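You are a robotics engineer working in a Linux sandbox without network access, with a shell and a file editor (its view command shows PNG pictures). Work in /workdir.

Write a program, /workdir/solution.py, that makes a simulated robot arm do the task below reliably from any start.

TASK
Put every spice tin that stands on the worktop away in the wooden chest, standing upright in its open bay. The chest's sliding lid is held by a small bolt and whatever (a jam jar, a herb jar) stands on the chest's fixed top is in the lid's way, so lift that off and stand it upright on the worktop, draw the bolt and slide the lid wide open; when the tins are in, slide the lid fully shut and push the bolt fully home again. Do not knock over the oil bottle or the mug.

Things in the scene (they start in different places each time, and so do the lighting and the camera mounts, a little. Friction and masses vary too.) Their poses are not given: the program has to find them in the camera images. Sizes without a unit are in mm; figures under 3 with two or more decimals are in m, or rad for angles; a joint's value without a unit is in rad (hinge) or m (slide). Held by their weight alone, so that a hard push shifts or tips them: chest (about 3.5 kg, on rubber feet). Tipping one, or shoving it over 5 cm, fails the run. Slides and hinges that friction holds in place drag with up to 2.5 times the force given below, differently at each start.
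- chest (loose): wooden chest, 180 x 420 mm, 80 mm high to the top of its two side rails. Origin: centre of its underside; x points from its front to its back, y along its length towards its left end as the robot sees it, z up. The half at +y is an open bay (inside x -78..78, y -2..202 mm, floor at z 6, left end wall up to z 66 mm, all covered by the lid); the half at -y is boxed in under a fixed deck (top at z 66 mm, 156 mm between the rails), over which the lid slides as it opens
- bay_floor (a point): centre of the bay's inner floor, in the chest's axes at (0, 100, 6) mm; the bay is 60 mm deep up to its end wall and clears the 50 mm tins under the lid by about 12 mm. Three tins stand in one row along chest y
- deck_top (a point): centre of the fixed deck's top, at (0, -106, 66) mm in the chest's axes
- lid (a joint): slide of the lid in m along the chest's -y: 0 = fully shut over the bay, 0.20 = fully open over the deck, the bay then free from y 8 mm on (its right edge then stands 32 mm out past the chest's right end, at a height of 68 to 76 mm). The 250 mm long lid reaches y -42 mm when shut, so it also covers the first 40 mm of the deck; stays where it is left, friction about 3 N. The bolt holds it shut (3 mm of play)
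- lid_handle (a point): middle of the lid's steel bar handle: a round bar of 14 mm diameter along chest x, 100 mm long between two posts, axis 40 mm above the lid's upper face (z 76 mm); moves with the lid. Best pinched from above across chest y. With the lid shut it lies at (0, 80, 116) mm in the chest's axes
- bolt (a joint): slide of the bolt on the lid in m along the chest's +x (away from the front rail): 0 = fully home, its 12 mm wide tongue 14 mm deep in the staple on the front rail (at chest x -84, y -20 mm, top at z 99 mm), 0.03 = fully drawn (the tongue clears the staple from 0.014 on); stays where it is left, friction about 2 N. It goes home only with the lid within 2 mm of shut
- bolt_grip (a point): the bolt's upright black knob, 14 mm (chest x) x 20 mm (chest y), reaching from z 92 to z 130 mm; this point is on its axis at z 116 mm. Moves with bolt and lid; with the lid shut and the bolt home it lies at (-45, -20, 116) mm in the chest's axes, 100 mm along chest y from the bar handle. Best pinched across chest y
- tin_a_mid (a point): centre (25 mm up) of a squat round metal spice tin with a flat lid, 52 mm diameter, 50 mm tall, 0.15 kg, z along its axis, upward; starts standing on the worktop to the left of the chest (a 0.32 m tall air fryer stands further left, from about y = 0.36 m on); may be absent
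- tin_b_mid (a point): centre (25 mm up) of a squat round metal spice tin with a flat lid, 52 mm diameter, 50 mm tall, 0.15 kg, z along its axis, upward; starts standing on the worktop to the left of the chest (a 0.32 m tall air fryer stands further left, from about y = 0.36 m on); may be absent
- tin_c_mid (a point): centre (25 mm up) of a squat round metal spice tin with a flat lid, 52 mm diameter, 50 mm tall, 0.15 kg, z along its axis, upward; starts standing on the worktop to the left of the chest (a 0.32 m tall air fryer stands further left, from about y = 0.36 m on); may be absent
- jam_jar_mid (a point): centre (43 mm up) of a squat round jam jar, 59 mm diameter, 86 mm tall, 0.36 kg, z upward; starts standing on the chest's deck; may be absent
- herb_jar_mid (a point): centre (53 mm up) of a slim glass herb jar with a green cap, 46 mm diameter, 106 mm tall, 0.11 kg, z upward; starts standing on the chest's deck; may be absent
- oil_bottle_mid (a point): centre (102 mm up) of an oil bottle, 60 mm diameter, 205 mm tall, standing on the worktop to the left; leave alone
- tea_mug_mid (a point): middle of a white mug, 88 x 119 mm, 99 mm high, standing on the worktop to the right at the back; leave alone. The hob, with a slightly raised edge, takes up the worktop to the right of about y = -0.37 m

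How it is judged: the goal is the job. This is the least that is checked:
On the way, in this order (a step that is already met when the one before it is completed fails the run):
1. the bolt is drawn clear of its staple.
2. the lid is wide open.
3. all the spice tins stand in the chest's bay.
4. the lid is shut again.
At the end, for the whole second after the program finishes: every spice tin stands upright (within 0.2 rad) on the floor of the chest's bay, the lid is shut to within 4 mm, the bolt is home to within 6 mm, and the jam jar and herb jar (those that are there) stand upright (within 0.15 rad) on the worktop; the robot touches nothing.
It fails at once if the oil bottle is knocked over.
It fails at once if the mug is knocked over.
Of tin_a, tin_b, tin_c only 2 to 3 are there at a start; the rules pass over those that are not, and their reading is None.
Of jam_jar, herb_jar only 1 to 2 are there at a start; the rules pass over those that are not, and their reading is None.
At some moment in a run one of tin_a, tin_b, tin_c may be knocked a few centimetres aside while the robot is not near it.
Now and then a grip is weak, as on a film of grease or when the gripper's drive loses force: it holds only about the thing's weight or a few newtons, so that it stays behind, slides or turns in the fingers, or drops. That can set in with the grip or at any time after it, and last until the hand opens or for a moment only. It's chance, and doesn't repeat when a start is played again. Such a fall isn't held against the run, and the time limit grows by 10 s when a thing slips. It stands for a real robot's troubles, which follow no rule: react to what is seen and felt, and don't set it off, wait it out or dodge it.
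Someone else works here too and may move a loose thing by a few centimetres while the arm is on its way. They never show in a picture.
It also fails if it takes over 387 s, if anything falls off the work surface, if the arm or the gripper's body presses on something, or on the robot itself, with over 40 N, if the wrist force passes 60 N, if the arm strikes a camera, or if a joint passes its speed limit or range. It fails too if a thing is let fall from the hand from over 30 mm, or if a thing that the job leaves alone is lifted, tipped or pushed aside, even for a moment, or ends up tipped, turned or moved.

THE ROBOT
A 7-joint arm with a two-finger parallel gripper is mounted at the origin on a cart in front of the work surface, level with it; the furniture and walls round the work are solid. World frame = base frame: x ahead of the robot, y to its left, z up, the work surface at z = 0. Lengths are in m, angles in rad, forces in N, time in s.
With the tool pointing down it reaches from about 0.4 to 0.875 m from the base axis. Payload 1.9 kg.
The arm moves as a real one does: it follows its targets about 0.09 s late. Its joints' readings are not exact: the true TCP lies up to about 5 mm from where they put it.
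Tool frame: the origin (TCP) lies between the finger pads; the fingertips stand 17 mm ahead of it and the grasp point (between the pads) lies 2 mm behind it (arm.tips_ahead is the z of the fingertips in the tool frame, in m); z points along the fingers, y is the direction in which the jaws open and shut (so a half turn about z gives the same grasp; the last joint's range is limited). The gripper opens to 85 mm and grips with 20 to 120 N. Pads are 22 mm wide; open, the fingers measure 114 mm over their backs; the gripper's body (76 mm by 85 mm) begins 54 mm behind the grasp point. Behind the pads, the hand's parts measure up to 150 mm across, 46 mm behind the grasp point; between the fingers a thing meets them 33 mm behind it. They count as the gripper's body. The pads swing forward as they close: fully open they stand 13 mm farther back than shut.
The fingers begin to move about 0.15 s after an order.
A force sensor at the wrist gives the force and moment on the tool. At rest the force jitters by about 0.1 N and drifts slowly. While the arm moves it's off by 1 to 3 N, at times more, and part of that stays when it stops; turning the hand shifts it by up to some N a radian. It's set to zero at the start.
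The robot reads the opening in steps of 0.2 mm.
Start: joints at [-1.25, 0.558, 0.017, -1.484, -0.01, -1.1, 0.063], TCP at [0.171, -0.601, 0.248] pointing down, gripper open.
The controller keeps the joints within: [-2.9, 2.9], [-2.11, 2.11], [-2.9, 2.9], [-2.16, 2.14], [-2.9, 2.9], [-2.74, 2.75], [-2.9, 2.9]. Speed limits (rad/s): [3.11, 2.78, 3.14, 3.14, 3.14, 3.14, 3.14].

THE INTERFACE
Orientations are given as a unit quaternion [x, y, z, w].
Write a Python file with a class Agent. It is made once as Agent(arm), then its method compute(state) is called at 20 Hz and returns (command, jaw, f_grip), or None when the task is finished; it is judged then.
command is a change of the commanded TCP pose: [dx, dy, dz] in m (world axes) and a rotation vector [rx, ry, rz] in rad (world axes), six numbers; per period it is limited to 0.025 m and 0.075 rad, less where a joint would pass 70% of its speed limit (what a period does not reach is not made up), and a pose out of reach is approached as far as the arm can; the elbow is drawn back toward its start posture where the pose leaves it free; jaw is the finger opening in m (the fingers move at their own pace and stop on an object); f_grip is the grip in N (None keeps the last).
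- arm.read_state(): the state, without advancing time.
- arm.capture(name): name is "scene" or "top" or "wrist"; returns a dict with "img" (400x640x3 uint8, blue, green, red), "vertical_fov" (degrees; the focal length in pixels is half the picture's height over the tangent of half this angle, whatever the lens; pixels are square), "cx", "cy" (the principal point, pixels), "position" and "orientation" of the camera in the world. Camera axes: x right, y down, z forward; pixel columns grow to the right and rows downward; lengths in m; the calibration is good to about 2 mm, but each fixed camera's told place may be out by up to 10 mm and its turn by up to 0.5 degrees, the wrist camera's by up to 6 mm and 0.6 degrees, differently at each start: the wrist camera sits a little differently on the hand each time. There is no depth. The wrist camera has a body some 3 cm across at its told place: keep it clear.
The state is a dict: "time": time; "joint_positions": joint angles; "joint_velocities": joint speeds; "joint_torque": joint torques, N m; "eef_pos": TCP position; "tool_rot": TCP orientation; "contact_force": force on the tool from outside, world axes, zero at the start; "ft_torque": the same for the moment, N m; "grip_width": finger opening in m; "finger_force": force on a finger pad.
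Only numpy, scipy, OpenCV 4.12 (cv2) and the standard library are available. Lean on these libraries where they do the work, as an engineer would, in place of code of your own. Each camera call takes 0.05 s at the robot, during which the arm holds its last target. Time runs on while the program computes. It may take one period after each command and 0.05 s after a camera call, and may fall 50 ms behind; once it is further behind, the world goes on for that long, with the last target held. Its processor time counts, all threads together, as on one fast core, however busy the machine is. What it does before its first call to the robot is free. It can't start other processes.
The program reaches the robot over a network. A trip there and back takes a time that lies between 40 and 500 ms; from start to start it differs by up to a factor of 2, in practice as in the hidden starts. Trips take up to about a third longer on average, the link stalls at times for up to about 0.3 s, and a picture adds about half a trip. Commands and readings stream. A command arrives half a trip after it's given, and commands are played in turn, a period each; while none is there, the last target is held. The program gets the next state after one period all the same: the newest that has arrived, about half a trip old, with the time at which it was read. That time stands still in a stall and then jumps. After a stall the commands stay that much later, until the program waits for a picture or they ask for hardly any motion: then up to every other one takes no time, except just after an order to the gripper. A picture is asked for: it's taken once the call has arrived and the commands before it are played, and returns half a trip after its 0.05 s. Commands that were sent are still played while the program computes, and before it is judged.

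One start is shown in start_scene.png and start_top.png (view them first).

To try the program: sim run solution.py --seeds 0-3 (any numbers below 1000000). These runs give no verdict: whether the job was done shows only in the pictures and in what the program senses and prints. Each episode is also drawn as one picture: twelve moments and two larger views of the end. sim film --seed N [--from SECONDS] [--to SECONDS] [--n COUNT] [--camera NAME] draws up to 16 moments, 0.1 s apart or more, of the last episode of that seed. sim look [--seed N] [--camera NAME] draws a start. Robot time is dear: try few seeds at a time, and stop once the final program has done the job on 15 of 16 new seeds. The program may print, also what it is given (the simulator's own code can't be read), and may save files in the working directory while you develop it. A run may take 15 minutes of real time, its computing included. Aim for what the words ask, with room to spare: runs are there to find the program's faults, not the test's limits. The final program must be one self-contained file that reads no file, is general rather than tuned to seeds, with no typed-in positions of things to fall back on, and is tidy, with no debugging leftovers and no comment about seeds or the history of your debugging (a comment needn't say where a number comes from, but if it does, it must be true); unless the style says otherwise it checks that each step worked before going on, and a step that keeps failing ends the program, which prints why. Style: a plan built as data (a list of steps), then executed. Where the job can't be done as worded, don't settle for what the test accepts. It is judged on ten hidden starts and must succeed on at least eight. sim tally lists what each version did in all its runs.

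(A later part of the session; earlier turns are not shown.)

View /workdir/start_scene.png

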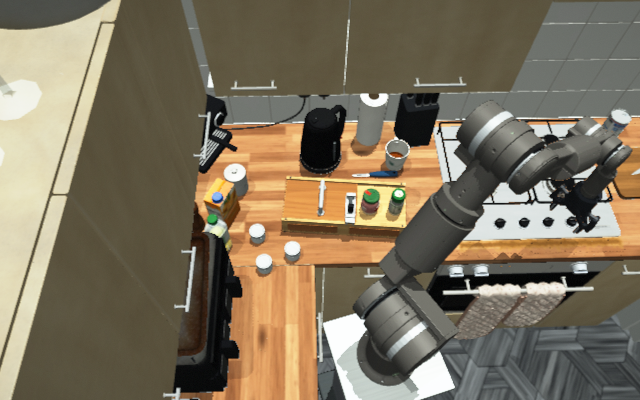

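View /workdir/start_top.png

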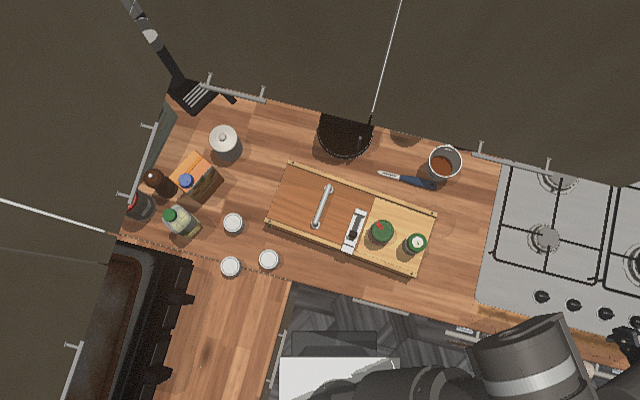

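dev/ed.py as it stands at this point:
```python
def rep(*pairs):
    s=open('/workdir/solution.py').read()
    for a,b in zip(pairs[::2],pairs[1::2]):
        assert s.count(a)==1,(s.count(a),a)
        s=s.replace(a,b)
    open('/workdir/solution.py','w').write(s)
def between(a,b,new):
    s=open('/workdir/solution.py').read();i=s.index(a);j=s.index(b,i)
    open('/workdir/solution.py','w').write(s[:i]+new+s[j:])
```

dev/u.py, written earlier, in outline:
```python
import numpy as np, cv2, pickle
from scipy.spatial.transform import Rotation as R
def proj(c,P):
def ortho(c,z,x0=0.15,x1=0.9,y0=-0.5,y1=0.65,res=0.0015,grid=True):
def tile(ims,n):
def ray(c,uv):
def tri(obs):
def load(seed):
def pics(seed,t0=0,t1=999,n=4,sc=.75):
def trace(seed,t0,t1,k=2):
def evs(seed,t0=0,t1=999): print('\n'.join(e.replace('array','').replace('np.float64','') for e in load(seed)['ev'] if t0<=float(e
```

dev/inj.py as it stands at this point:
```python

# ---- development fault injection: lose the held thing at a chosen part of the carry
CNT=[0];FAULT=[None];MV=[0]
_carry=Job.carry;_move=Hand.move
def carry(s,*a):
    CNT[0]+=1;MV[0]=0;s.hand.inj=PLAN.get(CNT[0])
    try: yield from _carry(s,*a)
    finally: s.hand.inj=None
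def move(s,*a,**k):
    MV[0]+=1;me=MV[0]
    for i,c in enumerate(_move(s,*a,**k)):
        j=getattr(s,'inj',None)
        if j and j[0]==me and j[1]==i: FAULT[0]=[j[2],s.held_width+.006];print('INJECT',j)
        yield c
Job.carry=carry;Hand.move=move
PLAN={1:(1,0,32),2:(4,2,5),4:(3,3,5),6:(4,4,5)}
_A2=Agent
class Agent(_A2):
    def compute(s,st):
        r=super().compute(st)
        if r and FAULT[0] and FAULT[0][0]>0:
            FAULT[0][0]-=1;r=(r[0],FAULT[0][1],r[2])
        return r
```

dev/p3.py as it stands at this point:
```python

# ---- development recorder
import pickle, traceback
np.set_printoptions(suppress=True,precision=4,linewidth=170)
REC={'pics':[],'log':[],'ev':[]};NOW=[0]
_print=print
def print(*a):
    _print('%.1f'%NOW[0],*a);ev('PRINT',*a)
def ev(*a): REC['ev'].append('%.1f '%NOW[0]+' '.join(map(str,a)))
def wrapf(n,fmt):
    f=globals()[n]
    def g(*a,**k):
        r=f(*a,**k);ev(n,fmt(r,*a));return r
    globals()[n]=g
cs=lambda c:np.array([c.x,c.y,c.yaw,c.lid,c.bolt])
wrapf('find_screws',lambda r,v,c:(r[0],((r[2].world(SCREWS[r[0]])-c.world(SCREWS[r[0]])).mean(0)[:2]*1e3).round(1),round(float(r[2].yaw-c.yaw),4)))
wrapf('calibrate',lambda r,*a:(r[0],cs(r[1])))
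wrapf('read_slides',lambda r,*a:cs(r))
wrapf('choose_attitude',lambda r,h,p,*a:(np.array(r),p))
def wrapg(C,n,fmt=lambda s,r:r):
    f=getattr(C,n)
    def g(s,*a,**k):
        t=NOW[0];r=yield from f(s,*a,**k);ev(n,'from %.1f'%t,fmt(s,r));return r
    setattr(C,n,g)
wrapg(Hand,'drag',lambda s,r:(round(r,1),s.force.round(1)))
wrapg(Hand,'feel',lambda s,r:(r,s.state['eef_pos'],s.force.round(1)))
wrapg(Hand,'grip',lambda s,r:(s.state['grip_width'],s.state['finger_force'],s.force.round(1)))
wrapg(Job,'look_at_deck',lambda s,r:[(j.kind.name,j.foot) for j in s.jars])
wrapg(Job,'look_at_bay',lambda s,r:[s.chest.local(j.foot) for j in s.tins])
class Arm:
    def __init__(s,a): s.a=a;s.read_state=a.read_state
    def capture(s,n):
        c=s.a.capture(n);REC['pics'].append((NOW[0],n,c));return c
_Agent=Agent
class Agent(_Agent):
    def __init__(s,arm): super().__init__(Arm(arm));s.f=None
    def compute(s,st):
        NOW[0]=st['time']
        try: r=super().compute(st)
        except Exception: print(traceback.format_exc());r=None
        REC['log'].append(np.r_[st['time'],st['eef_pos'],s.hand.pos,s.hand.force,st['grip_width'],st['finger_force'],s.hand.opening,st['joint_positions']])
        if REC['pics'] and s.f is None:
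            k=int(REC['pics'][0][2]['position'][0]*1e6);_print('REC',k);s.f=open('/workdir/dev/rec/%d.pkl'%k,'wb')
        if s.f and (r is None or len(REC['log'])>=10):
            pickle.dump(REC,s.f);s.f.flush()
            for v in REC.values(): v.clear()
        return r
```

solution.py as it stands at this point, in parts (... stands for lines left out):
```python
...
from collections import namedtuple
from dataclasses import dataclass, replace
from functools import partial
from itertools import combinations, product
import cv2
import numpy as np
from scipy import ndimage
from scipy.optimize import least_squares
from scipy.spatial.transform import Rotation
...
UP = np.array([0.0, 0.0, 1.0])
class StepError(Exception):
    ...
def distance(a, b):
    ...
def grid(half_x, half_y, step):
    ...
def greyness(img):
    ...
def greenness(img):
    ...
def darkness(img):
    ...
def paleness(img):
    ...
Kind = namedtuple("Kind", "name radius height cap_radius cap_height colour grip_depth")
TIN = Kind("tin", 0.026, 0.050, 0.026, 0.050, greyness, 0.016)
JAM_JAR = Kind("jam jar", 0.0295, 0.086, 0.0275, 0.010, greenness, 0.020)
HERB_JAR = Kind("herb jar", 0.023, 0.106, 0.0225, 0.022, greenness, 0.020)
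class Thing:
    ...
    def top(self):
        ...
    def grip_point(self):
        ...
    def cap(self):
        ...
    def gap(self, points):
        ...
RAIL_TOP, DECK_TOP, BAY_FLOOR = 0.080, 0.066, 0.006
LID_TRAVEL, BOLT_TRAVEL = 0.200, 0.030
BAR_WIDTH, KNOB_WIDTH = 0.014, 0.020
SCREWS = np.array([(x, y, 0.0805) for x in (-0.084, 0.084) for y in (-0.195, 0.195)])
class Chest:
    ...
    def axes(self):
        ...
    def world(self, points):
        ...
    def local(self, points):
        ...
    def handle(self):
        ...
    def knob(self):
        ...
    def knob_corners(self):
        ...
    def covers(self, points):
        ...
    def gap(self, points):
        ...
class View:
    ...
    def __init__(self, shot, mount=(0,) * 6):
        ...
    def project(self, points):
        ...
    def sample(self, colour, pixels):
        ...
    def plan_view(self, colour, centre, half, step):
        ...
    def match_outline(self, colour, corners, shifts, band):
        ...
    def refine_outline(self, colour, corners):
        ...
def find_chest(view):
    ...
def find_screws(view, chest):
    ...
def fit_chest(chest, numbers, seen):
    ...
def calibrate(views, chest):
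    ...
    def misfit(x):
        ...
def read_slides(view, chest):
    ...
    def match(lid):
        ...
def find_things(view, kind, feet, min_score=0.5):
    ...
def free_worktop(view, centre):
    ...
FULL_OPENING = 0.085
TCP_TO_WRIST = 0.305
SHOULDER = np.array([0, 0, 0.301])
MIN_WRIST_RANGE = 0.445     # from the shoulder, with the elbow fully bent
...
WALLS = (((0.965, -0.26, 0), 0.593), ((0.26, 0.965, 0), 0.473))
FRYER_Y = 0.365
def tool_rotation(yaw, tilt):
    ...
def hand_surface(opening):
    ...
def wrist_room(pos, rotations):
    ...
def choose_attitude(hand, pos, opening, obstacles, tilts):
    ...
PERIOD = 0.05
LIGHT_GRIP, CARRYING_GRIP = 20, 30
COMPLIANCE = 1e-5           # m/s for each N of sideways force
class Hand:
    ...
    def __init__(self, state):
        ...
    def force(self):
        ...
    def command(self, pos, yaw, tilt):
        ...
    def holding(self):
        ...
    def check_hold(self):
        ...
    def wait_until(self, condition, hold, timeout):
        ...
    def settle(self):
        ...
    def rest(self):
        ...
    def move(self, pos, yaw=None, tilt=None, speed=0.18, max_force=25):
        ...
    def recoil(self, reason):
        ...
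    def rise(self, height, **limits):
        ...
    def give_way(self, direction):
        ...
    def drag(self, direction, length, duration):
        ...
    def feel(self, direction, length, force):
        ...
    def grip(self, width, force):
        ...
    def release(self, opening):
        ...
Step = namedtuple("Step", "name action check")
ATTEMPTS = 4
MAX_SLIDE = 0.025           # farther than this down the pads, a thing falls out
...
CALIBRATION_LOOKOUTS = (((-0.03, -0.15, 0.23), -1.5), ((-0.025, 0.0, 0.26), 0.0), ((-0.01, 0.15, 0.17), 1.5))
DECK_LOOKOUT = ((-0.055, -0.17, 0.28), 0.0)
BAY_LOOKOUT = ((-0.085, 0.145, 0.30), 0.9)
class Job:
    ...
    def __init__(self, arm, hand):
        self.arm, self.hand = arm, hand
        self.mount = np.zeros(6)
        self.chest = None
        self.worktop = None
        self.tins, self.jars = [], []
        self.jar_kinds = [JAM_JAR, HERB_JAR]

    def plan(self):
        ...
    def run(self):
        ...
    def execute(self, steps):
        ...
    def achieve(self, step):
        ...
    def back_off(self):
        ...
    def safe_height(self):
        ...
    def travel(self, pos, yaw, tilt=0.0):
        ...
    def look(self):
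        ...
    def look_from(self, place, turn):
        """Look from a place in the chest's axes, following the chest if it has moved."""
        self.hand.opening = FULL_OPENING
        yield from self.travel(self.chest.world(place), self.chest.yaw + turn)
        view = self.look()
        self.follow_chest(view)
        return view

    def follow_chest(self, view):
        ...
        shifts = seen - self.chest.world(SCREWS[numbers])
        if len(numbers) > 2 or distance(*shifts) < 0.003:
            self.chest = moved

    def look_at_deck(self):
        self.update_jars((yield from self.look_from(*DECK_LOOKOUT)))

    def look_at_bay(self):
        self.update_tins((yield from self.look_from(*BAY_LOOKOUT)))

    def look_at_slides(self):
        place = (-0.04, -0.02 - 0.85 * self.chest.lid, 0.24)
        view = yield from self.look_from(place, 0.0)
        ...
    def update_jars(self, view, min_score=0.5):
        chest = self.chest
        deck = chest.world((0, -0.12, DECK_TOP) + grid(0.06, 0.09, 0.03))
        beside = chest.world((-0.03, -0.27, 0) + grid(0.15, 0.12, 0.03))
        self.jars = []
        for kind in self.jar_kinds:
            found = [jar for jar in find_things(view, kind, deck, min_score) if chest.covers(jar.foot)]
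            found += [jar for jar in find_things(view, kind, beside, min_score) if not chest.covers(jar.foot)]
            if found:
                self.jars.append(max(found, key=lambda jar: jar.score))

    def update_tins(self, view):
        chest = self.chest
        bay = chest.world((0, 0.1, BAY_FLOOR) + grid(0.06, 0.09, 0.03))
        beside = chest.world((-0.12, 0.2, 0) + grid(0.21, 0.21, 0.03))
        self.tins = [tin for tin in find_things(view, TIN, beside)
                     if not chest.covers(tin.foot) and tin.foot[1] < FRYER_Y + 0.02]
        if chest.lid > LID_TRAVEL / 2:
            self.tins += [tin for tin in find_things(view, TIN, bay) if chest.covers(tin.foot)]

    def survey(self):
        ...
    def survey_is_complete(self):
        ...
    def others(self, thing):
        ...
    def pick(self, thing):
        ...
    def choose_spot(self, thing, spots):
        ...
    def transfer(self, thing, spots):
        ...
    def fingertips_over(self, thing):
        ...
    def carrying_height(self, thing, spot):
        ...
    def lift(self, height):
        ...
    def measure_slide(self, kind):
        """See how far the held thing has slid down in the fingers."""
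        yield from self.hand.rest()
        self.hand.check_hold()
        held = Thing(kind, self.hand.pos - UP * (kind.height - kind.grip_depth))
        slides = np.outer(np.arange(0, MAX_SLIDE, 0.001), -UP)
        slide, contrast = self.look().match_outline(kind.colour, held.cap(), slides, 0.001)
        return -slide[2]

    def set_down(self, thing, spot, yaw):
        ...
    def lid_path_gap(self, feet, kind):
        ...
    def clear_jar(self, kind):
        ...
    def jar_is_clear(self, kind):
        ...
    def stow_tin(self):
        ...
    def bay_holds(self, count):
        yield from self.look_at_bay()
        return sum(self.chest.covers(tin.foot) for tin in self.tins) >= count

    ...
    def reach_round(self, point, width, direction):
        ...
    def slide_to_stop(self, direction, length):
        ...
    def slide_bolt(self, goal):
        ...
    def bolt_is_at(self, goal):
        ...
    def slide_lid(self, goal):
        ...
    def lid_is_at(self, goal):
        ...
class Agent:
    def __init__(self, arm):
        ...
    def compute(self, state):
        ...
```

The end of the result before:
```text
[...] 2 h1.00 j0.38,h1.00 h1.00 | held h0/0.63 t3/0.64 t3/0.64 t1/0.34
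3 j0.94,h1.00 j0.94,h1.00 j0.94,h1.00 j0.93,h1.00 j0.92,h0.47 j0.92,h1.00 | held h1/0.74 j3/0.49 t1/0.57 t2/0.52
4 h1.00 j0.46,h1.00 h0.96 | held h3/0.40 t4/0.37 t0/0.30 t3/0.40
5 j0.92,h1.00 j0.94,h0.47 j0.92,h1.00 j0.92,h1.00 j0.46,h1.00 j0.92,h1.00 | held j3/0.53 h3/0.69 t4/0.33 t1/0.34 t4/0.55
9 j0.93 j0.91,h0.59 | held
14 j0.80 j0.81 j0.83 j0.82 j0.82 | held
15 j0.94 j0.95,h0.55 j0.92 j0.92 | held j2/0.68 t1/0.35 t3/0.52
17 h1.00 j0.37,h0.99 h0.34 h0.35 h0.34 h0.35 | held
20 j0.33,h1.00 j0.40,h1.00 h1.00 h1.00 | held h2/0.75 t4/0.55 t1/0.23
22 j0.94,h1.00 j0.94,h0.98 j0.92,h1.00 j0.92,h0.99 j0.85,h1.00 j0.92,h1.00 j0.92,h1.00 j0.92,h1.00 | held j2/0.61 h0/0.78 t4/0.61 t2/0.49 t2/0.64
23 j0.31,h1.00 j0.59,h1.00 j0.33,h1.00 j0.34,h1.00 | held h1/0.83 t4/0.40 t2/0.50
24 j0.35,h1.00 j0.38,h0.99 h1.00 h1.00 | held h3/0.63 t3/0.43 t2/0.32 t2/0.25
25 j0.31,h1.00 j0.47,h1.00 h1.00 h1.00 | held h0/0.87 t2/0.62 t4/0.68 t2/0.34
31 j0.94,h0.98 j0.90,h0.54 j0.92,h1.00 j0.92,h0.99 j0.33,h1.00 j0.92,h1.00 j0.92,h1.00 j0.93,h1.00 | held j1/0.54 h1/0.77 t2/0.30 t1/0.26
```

```bash
cd /workdir/dev; python3 - <<'E'
from ed import *
rep('''        slide, contrast = self.look().match_outline(kind.colour, held.cap(), slides, 0.001)
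        return -slide[2]
''','''        view = self.look()
        slide, contrast = view.match_outline(kind.colour, held.cap(), slides, 0.001)
        slight, slight_contrast = view.match_outline(kind.colour, held.cap(), slides[:3], 0.001)
        return -(slide if contrast > slight_contrast + 0.2 else slight)[2]
''')
between("        self.jars = []\n        for kind","    def update_tins",'''        found = []
        for kind in self.jar_kinds:
            found += [jar for jar in find_things(view, kind, deck, min_score) if chest.covers(jar.foot)]
            found += [jar for jar in find_things(view, kind, beside, min_score) if not chest.covers(jar.foot)]
        self.jars = []
        for jar in sorted(found, key=lambda jar: -jar.score):
            if all(jar.kind is not other.kind and distance(jar.foot, other.foot) > 0.045 for other in self.jars):
                self.jars.append(jar)

''')
s=open('inj.py').read()
s=s.replace("_carry=Job.carry","_carry=Job.pick").replace("Job.carry=carry","Job.pick=carry").replace('''    CNT[0]+=1;MV[0]=0;s.hand.inj=PLAN.get(CNT[0])
    try: yield from _carry(s,*a)
    finally: s.hand.inj=None
''','''    s.hand.inj=None
    yield from _carry(s,*a)
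    CNT[0]+=1;MV[0]=0;s.hand.inj=PLAN.get(CNT[0])
''');open('inj.py','w').write(s)
E
time sh goi.sh 17,9,14
```

```text
seed 17: ran (29.5 s, 0.72 s of it while the program computed)
  peaks : {'wrist_N': 15.57, 'joint_speed': 0.27}
    27.8 Traceback (most recent call last):
      File "/workdir/dev/dbg.py", line 924, in compute
        try: r=super().compute(st)
               ~~~~~~~~~~~~~~~^^^^
      File "/workdir/dev/dbg.py", line 884, in compute
        command = next(self.commands, None)
      File "/workdir/dev/dbg.py", line 566, in run
        if (yield from self.execute(survey)) and (yield from self.execute(self.plan())):
                                                  ^^^^^^^^^^^^^^^^^^^^^^^^^^^^^^^^^^^^
      File "/workdir/dev/dbg.py", line 571, in execute
        if not (yield from self.achieve(step)):
                ^^^^^^^^^^^^^^^^^^^^^^^^^^^^^
      File "/workdir/dev/dbg.py", line 585, in achieve
        yield from step.action()
      File "/workdir/dev/dbg.py", line 806, in clear_jar
        yield from self.transfer(jar, spots[order[room[order] > 0.008]][:200:8])
      File "/workdir/dev/dbg.py", line 735, in transfer
        height = self.carrying_height(thing, spot)
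      File "/workdir/dev/dbg.py", line 758, in carrying_height
        return max(over_obstacles[2], self.fingertips_over(thing)[2])
                                      ~~~~~~~~~~~~~~~~~~~~^^^^^^^
      File "/workdir/dev/dbg.py", line 750, in fingertips_over
        return thing.top + UP * (self.arm.tips_ahead + 0.005)
                                 ^^^^^^^^^^^^^^^^^^^
    AttributeError: 'Arm' object has no attribute 'tips_ahead'
seed 9: ran (28.26 s, 0.68 s of it while the program computed)
  peaks : {'wrist_N': 30.64, 'joint_speed': 0.27}
    26.6 Traceback (most recent call last):
      File "/workdir/dev/dbg.py", line 924, in compute
        try: r=super().compute(st)
               ~~~~~~~~~~~~~~~^^^^
      File "/workdir/dev/dbg.py", line 884, in compute
        command = next(self.commands, None)
      File "/workdir/dev/dbg.py", line 566, in run
        if (yield from self.execute(survey)) and (yield from self.execute(self.plan())):
                                                  ^^^^^^^^^^^^^^^^^^^^^^^^^^^^^^^^^^^^
      File "/workdir/dev/dbg.py", line 571, in execute
        if not (yield from self.achieve(step)):
                ^^^^^^^^^^^^^^^^^^^^^^^^^^^^^
      File "/workdir/dev/dbg.py", line 585, in achieve
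        yield from step.action()
      File "/workdir/dev/dbg.py", line 806, in clear_jar
        yield from self.transfer(jar, spots[order[room[order] > 0.008]][:200:8])
      File "/workdir/dev/dbg.py", line 735, in transfer
        height = self.carrying_height(thing, spot)
      File "/workdir/dev/dbg.py", line 758, in carrying_height
        return max(over_obstacles[2], self.fingertips_over(thing)[2])
                                      ~~~~~~~~~~~~~~~~~~~~^^^^^^^
      File "/workdir/dev/dbg.py", line 750, in fingertips_over
        return thing.top + UP * (self.arm.tips_ahead + 0.005)
                                 ^^^^^^^^^^^^^^^^^^^
    AttributeError: 'Arm' object has no attribute 'tips_ahead'
seed 14: ran (30.05 s, 0.71 s of it while the program computed)
  peaks : {'wrist_N': 14.53, 'joint_speed': 0.26}
    28.3 Traceback (most recent call last):
      File "/workdir/dev/dbg.py", line 924, in compute
        try: r=super().compute(st)
               ~~~~~~~~~~~~~~~^^^^
      File "/workdir/dev/dbg.py", line 884, in compute
        command = next(self.commands, None)
      File "/workdir/dev/dbg.py", line 566, in run
        if (yield from self.execute(survey)) and (yield from self.execute(self.plan())):
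                                                  ^^^^^^^^^^^^^^^^^^^^^^^^^^^^^^^^^^^^
      File "/workdir/dev/dbg.py", line 571, in execute
        if not (yield from self.achieve(step)):
                ^^^^^^^^^^^^^^^^^^^^^^^^^^^^^
      File "/workdir/dev/dbg.py", line 585, in achieve
        yield from step.action()
      File "/workdir/dev/dbg.py", line 806, in clear_jar
        yield from self.transfer(jar, spots[order[room[order] > 0.008]][:200:8])
      File "/workdir/dev/dbg.py", line 735, in transfer
        height = self.carrying_height(thing, spot)
      File "/workdir/dev/dbg.py", line 758, in carrying_height
        return max(over_obstacles[2], self.fingertips_over(thing)[2])
                                      ~~~~~~~~~~~~~~~~~~~~^^^^^^^
      File "/workdir/dev/dbg.py", line 750, in fingertips_over
        return thing.top + UP * (self.arm.tips_ahead + 0.005)
                                 ^^^^^^^^^^^^^^^^^^^
    AttributeError: 'Arm' object has no attribute 'tips_ahead'
seed 9 drawn, picture: /workdir/pics/film_64_9.png
seed 14 drawn, picture: /workdir/pics/film_64_14.png
seed 17 drawn, picture: /workdir/pics/film_64_17.png
3 run

real	0m28.884s
user	0m0.041s
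sys	0m0.019s
```

```bash
cd /workdir/dev; sed -i 's/s.read_state=a.read_state/s.read_state=a.read_state;s.tips_ahead=a.tips_ahead/' p3.py; time sh goi.sh 17,9,14; wc -l ../solution.py
```

```text
seed 17: ran (60.27 s, 0.88 s of it while the program computed)
  peaks : {'wrist_N': 16.21, 'joint_speed': 0.27}; upsets: ['tin_b knocked at 34.7 s']
    28.0 INJECT (1, 0, 32)
    31.3 stand the herb jar out of the lid's way: it slipped out of the fingers
    35.1 stand the herb jar out of the lid's way: the camera shows it is not done
    46.2 INJECT (4, 2, 5)
    48.7 stand the herb jar out of the lid's way: it slipped out of the fingers
    54.4 stand the herb jar out of the lid's way: the camera shows it is not done
    54.4 stand the herb jar out of the lid's way: the herb jar is not seen standing anywhere
    56.2 stand the herb jar out of the lid's way: the camera shows it is not done
    56.2 stand the herb jar out of the lid's way: the herb jar is not seen standing anywhere
    58.0 stand the herb jar out of the lid's way: the camera shows it is not done
    58.0 stopping: could not stand the herb jar out of the lid's way in 4 attempts
seed 9: ran (54.91 s, 0.98 s of it while the program computed)
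  peaks : {'wrist_N': 30.37, 'joint_speed': 0.27}; upsets: ['tin_c knocked at 33.8 s']
    26.4 INJECT (1, 0, 32)
    29.5 stand the jam jar out of the lid's way: it slipped out of the fingers
    33.1 stand the jam jar out of the lid's way: the camera shows it is not done
    43.4 INJECT (4, 2, 5)
    44.8 stand the jam jar out of the lid's way: it slipped out of the fingers
    49.7 stand the jam jar out of the lid's way: the camera shows it is not done
    49.7 stand the jam jar out of the lid's way: the jam jar is not seen standing anywhere
    51.5 stand the jam jar out of the lid's way: the camera shows it is not done
    51.5 stand the jam jar out of the lid's way: the jam jar is not seen standing anywhere
    53.0 stand the jam jar out of the lid's way: the camera shows it is not done
    53.0 stopping: could not stand the jam jar out of the lid's way in 4 attempts
seed 14: ran (58.77 s, 0.95 s of it while the program computed)
  peaks : {'wrist_N': 25.55, 'joint_speed': 0.26}; upsets: ['tin_c knocked at 41.1 s']
    28.3 INJECT (1, 0, 32)
    30.8 stand the jam jar out of the lid's way: it slipped out of the fingers
    35.0 stand the jam jar out of the lid's way: the camera shows it is not done
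    46.3 INJECT (4, 2, 5)
    48.1 stand the jam jar out of the lid's way: it slipped out of the fingers
    53.3 stand the jam jar out of the lid's way: the camera shows it is not done
    53.3 stand the jam jar out of the lid's way: the jam jar is not seen standing anywhere
    55.0 stand the jam jar out of the lid's way: the camera shows it is not done
    55.0 stand the jam jar out of the lid's way: the jam jar is not seen standing anywhere
    56.6 stand the jam jar out of the lid's way: the camera shows it is not done
    56.6 stopping: could not stand the jam jar out of the lid's way in 4 attempts
seed 9 drawn, picture: /workdir/pics/film_67_9.png
seed 14 drawn, picture: /workdir/pics/film_67_14.png
seed 17 drawn, picture: /workdir/pics/film_67_17.png
3 run
885 ../solution.py

real	0m53.346s
user	0m0.033s
sys	0m0.015s
```

```bash
cd /workdir/dev; python3 -c "
from u import *
trace(9,43.6,45,2);trace(17,46.5,48,2)
cv2.imwrite('a.png',tile([load(s)['pics'][-1][2]['img'] for s in (17,9,14)],3))"
```

View /workdir/dev/a.png

```text
43.62 p 413.1 -302.6 174.0 lead 0.5 -0.1 -17.6 F 0.0 -0.6 0.2 w 56.4 ff 31.9
43.75 p 413.5 -303.2 173.8 lead 0.1 0.5 -26.0 F 0.1 -0.3 0.4 w 56.4 ff 31.9
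43.86 p 414.8 -303.0 172.3 lead -1.2 0.3 -33.5 F -1.1 0.5 0.8 w 56.4 ff 31.9
43.93 p 417.3 -304.5 169.7 lead -3.6 1.8 -39.6 F -0.2 -0.1 3.7 w 62.7 ff 0.0
44.06 p 416.9 -304.7 160.6 lead -3.3 2.0 -38.5 F 0.8 1.1 3.6 w 62.9 ff 0.0
44.16 p 415.1 -304.2 151.1 lead -1.5 1.5 -35.6 F -0.4 -0.6 3.2 w 57.1 ff 0.0
44.23 p 414.3 -304.1 143.9 lead -0.7 1.4 -31.1 F -0.2 -1.1 3.8 w 46.1 ff 0.0
44.33 p 413.7 -304.1 134.6 lead -0.0 1.4 -21.7 F 0.4 -0.2 2.5 w 30.9 ff 0.0
44.42 p 413.3 -304.2 127.3 lead 0.3 1.5 -14.4 F -0.3 -0.7 3.9 w 18.4 ff 0.0
44.54 p 413.3 -303.4 117.7 lead 0.3 0.8 -4.9 F -0.2 -0.9 3.9 w 0.7 ff 0.0
44.62 p 413.2 -303.2 113.4 lead 0.4 0.5 -0.6 F 0.3 -0.4 3.2 w 0.0 ff 0.0
44.75 p 413.1 -302.9 111.7 lead 0.5 0.2 1.1 F 0.1 -0.2 3.3 w 0.0 ff 0.0
44.83 p 413.2 -302.8 111.7 lead 0.4 0.1 1.2 F 0.0 -0.3 3.6 w 0.0 ff 0.0
44.95 p 413.4 -302.7 111.6 lead 0.2 0.0 1.2 F 0.2 -0.5 3.9 w 0.0 ff 0.0
46.54 p 421.1 -291.7 193.5 lead 0.4 -0.2 -30.2 F -0.2 -0.1 0.1 w 44.6 ff 30.7
46.66 p 421.9 -291.4 193.1 lead -0.5 -0.5 -38.8 F 0.1 0.6 0.1 w 44.6 ff 30.7
46.77 p 424.0 -292.3 192.0 lead -2.5 0.5 -46.1 F -0.3 0.9 1.0 w 46.0 ff 1.8
46.88 p 425.7 -293.6 188.1 lead -4.3 1.7 -49.6 F 0.6 0.9 0.7 w 50.5 ff 0.0
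46.96 p 424.3 -293.0 181.5 lead -2.8 1.1 -48.7 F -0.7 -0.8 0.3 w 50.5 ff 0.0
47.02 p 423.4 -292.6 176.2 lead -1.9 0.7 -46.9 F -0.3 0.3 0.4 w 50.5 ff 0.0
47.12 p 422.3 -292.4 165.9 lead -0.8 0.6 -37.9 F 0.0 1.4 0.4 w 37.3 ff 0.0
47.12 p 422.3 -292.4 165.9 lead -0.8 0.6 -37.9 F 0.0 1.4 0.4 w 37.3 ff 0.0
47.12 p 422.3 -292.4 165.9 lead -0.8 0.6 -37.9 F 0.0 1.4 0.4 w 37.3 ff 0.0
47.48 p 420.9 -292.6 136.1 lead 0.6 0.7 -8.1 F -0.2 0.3 1.2 w 0.0 ff 0.0
47.57 p 420.5 -292.4 134.1 lead 1.0 0.5 -6.1 F 0.1 0.3 0.8 w 0.0 ff 0.0
47.67 p 421.3 -293.0 134.1 lead 0.2 1.1 -6.1 F 1.3 0.1 2.2 w 0.0 ff 0.0
47.73 p 421.6 -293.2 132.8 lead -0.1 1.3 -4.8 F -0.2 0.1 1.6 w 0.0 ff 0.0
47.85 p 421.3 -292.0 128.5 lead 0.2 0.1 -0.5 F -0.6 0.2 1.9 w 0.0 ff 0.0
47.97 p 421.3 -291.8 127.4 lead 0.2 -0.1 0.6 F -0.0 0.4 1.8 w 0.0 ff 0.0
```

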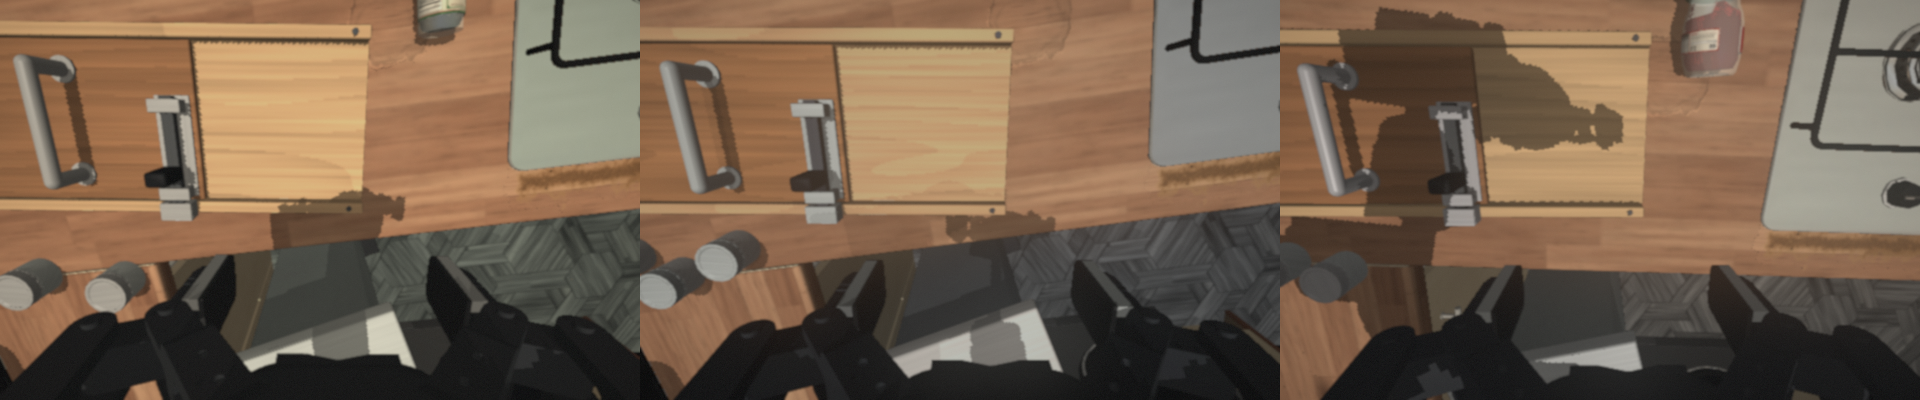

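```bash
cd /workdir/dev; sed -i 's/^PLAN=.*/PLAN={2:(1,0,32),3:(4,2,5),4:(3,4,5)}/' inj.py; time sh goi.sh 17,9,14; python3 -c "
from u import *
ims=[]
for s in (17,9,14):
    D=load(s);ts=[e.split()[0] for e in D['ev'] if 'look_at_bay' in e];P=[(t,c) for t,_,c in D['pics'] if '%.1f'%t in ts]
    P=[p for i,p in enumerate(P) if i==0 or p[0]-P[i-1][0]>5][2:5];ims+=[c['img'] for t,c in P]+[np.zeros((400,640,3),np.uint8)]*(3-len(P))
cv2.imwrite('a.png',tile(ims,3))"
```

View /workdir/dev/a.png

```text
seed 17: ran (158.6 s, 1.72 s of it while the program computed)
  peaks : {'wrist_N': 35.56, 'joint_speed': 0.36}; upsets: ['tin_b knocked at 34.7 s']
    94.6 INJECT (1, 0, 32)
    97.7 put tin 1 in the bay: it slipped out of the fingers
    105.2 put tin 1 in the bay: the camera shows it is not done
    121.0 INJECT (4, 2, 5)
    123.0 put tin 1 in the bay: it slipped out of the fingers
    143.4 INJECT (3, 4, 5)
    146.1 put tin 2 in the bay: it slipped out of the fingers
    151.0 put tin 2 in the bay: the camera shows it is not done
    151.0 put tin 2 in the bay: no tin is seen standing on the worktop
    152.9 put tin 2 in the bay: the camera shows it is not done
    152.9 put tin 2 in the bay: no tin is seen standing on the worktop
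    154.6 put tin 2 in the bay: the camera shows it is not done
    154.6 put tin 2 in the bay: no tin is seen standing on the worktop
    156.4 put tin 2 in the bay: the camera shows it is not done
    156.4 stopping: could not put tin 2 in the bay in 4 attempts
seed 9: ran (252.71 s, 2.25 s of it while the program computed)
  peaks : {'wrist_N': 31.22, 'joint_speed': 0.36}; upsets: ['tin_c knocked at 33.8 s', 'tin_a was moved 22 mm at 86.6 s']
    93.2 INJECT (1, 0, 32)
    95.9 put tin 1 in the bay: it slipped out of the fingers
    103.9 put tin 1 in the bay: the camera shows it is not done
    118.9 INJECT (4, 2, 5)
    121.1 put tin 1 in the bay: it slipped out of the fingers
    145.6 INJECT (3, 4, 5)
    147.7 put tin 2 in the bay: it slipped out of the fingers
    153.2 put tin 2 in the bay: the camera shows it is not done
    187.1 put tin 3 in the bay: it slipped out of the fingers
    191.6 put tin 3 in the bay: the camera shows it is not done
    250.8 the job is done
seed 14: ran (222.64 s, 2.29 s of it while the program computed)
  peaks : {'wrist_N': 24.26, 'joint_speed': 0.48}; upsets: ['tin_c knocked at 41.1 s']
    100.8 INJECT (1, 0, 32)
    104.0 put tin 1 in the bay: it slipped out of the fingers
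    109.4 put tin 1 in the bay: the camera shows it is not done
    122.5 INJECT (4, 2, 5)
    125.0 put tin 1 in the bay: it slipped out of the fingers
    145.8 INJECT (3, 4, 5)
    147.8 put tin 2 in the bay: it slipped out of the fingers
    153.7 put tin 2 in the bay: the camera shows it is not done
    214.3 put tin 3 in the bay: the camera shows it is not done
    214.3 put tin 3 in the bay: no tin is seen standing on the worktop
    216.1 put tin 3 in the bay: the camera shows it is not done
    216.1 put tin 3 in the bay: no tin is seen standing on the worktop
    218.4 put tin 3 in the bay: the camera shows it is not done
    218.4 put tin 3 in the bay: no tin is seen standing on the worktop
    220.2 put tin 3 in the bay: the camera shows it is not done
    220.2 stopping: could not put tin 3 in the bay in 4 attempts
seed 9 drawn, picture: /workdir/pics/film_70_9.png
seed 14 drawn, picture: /workdir/pics/film_70_14.png
seed 17 drawn, picture: /workdir/pics/film_70_17.png
3 run

real	3m15.102s
user	0m0.047s
sys	0m0.013s
```

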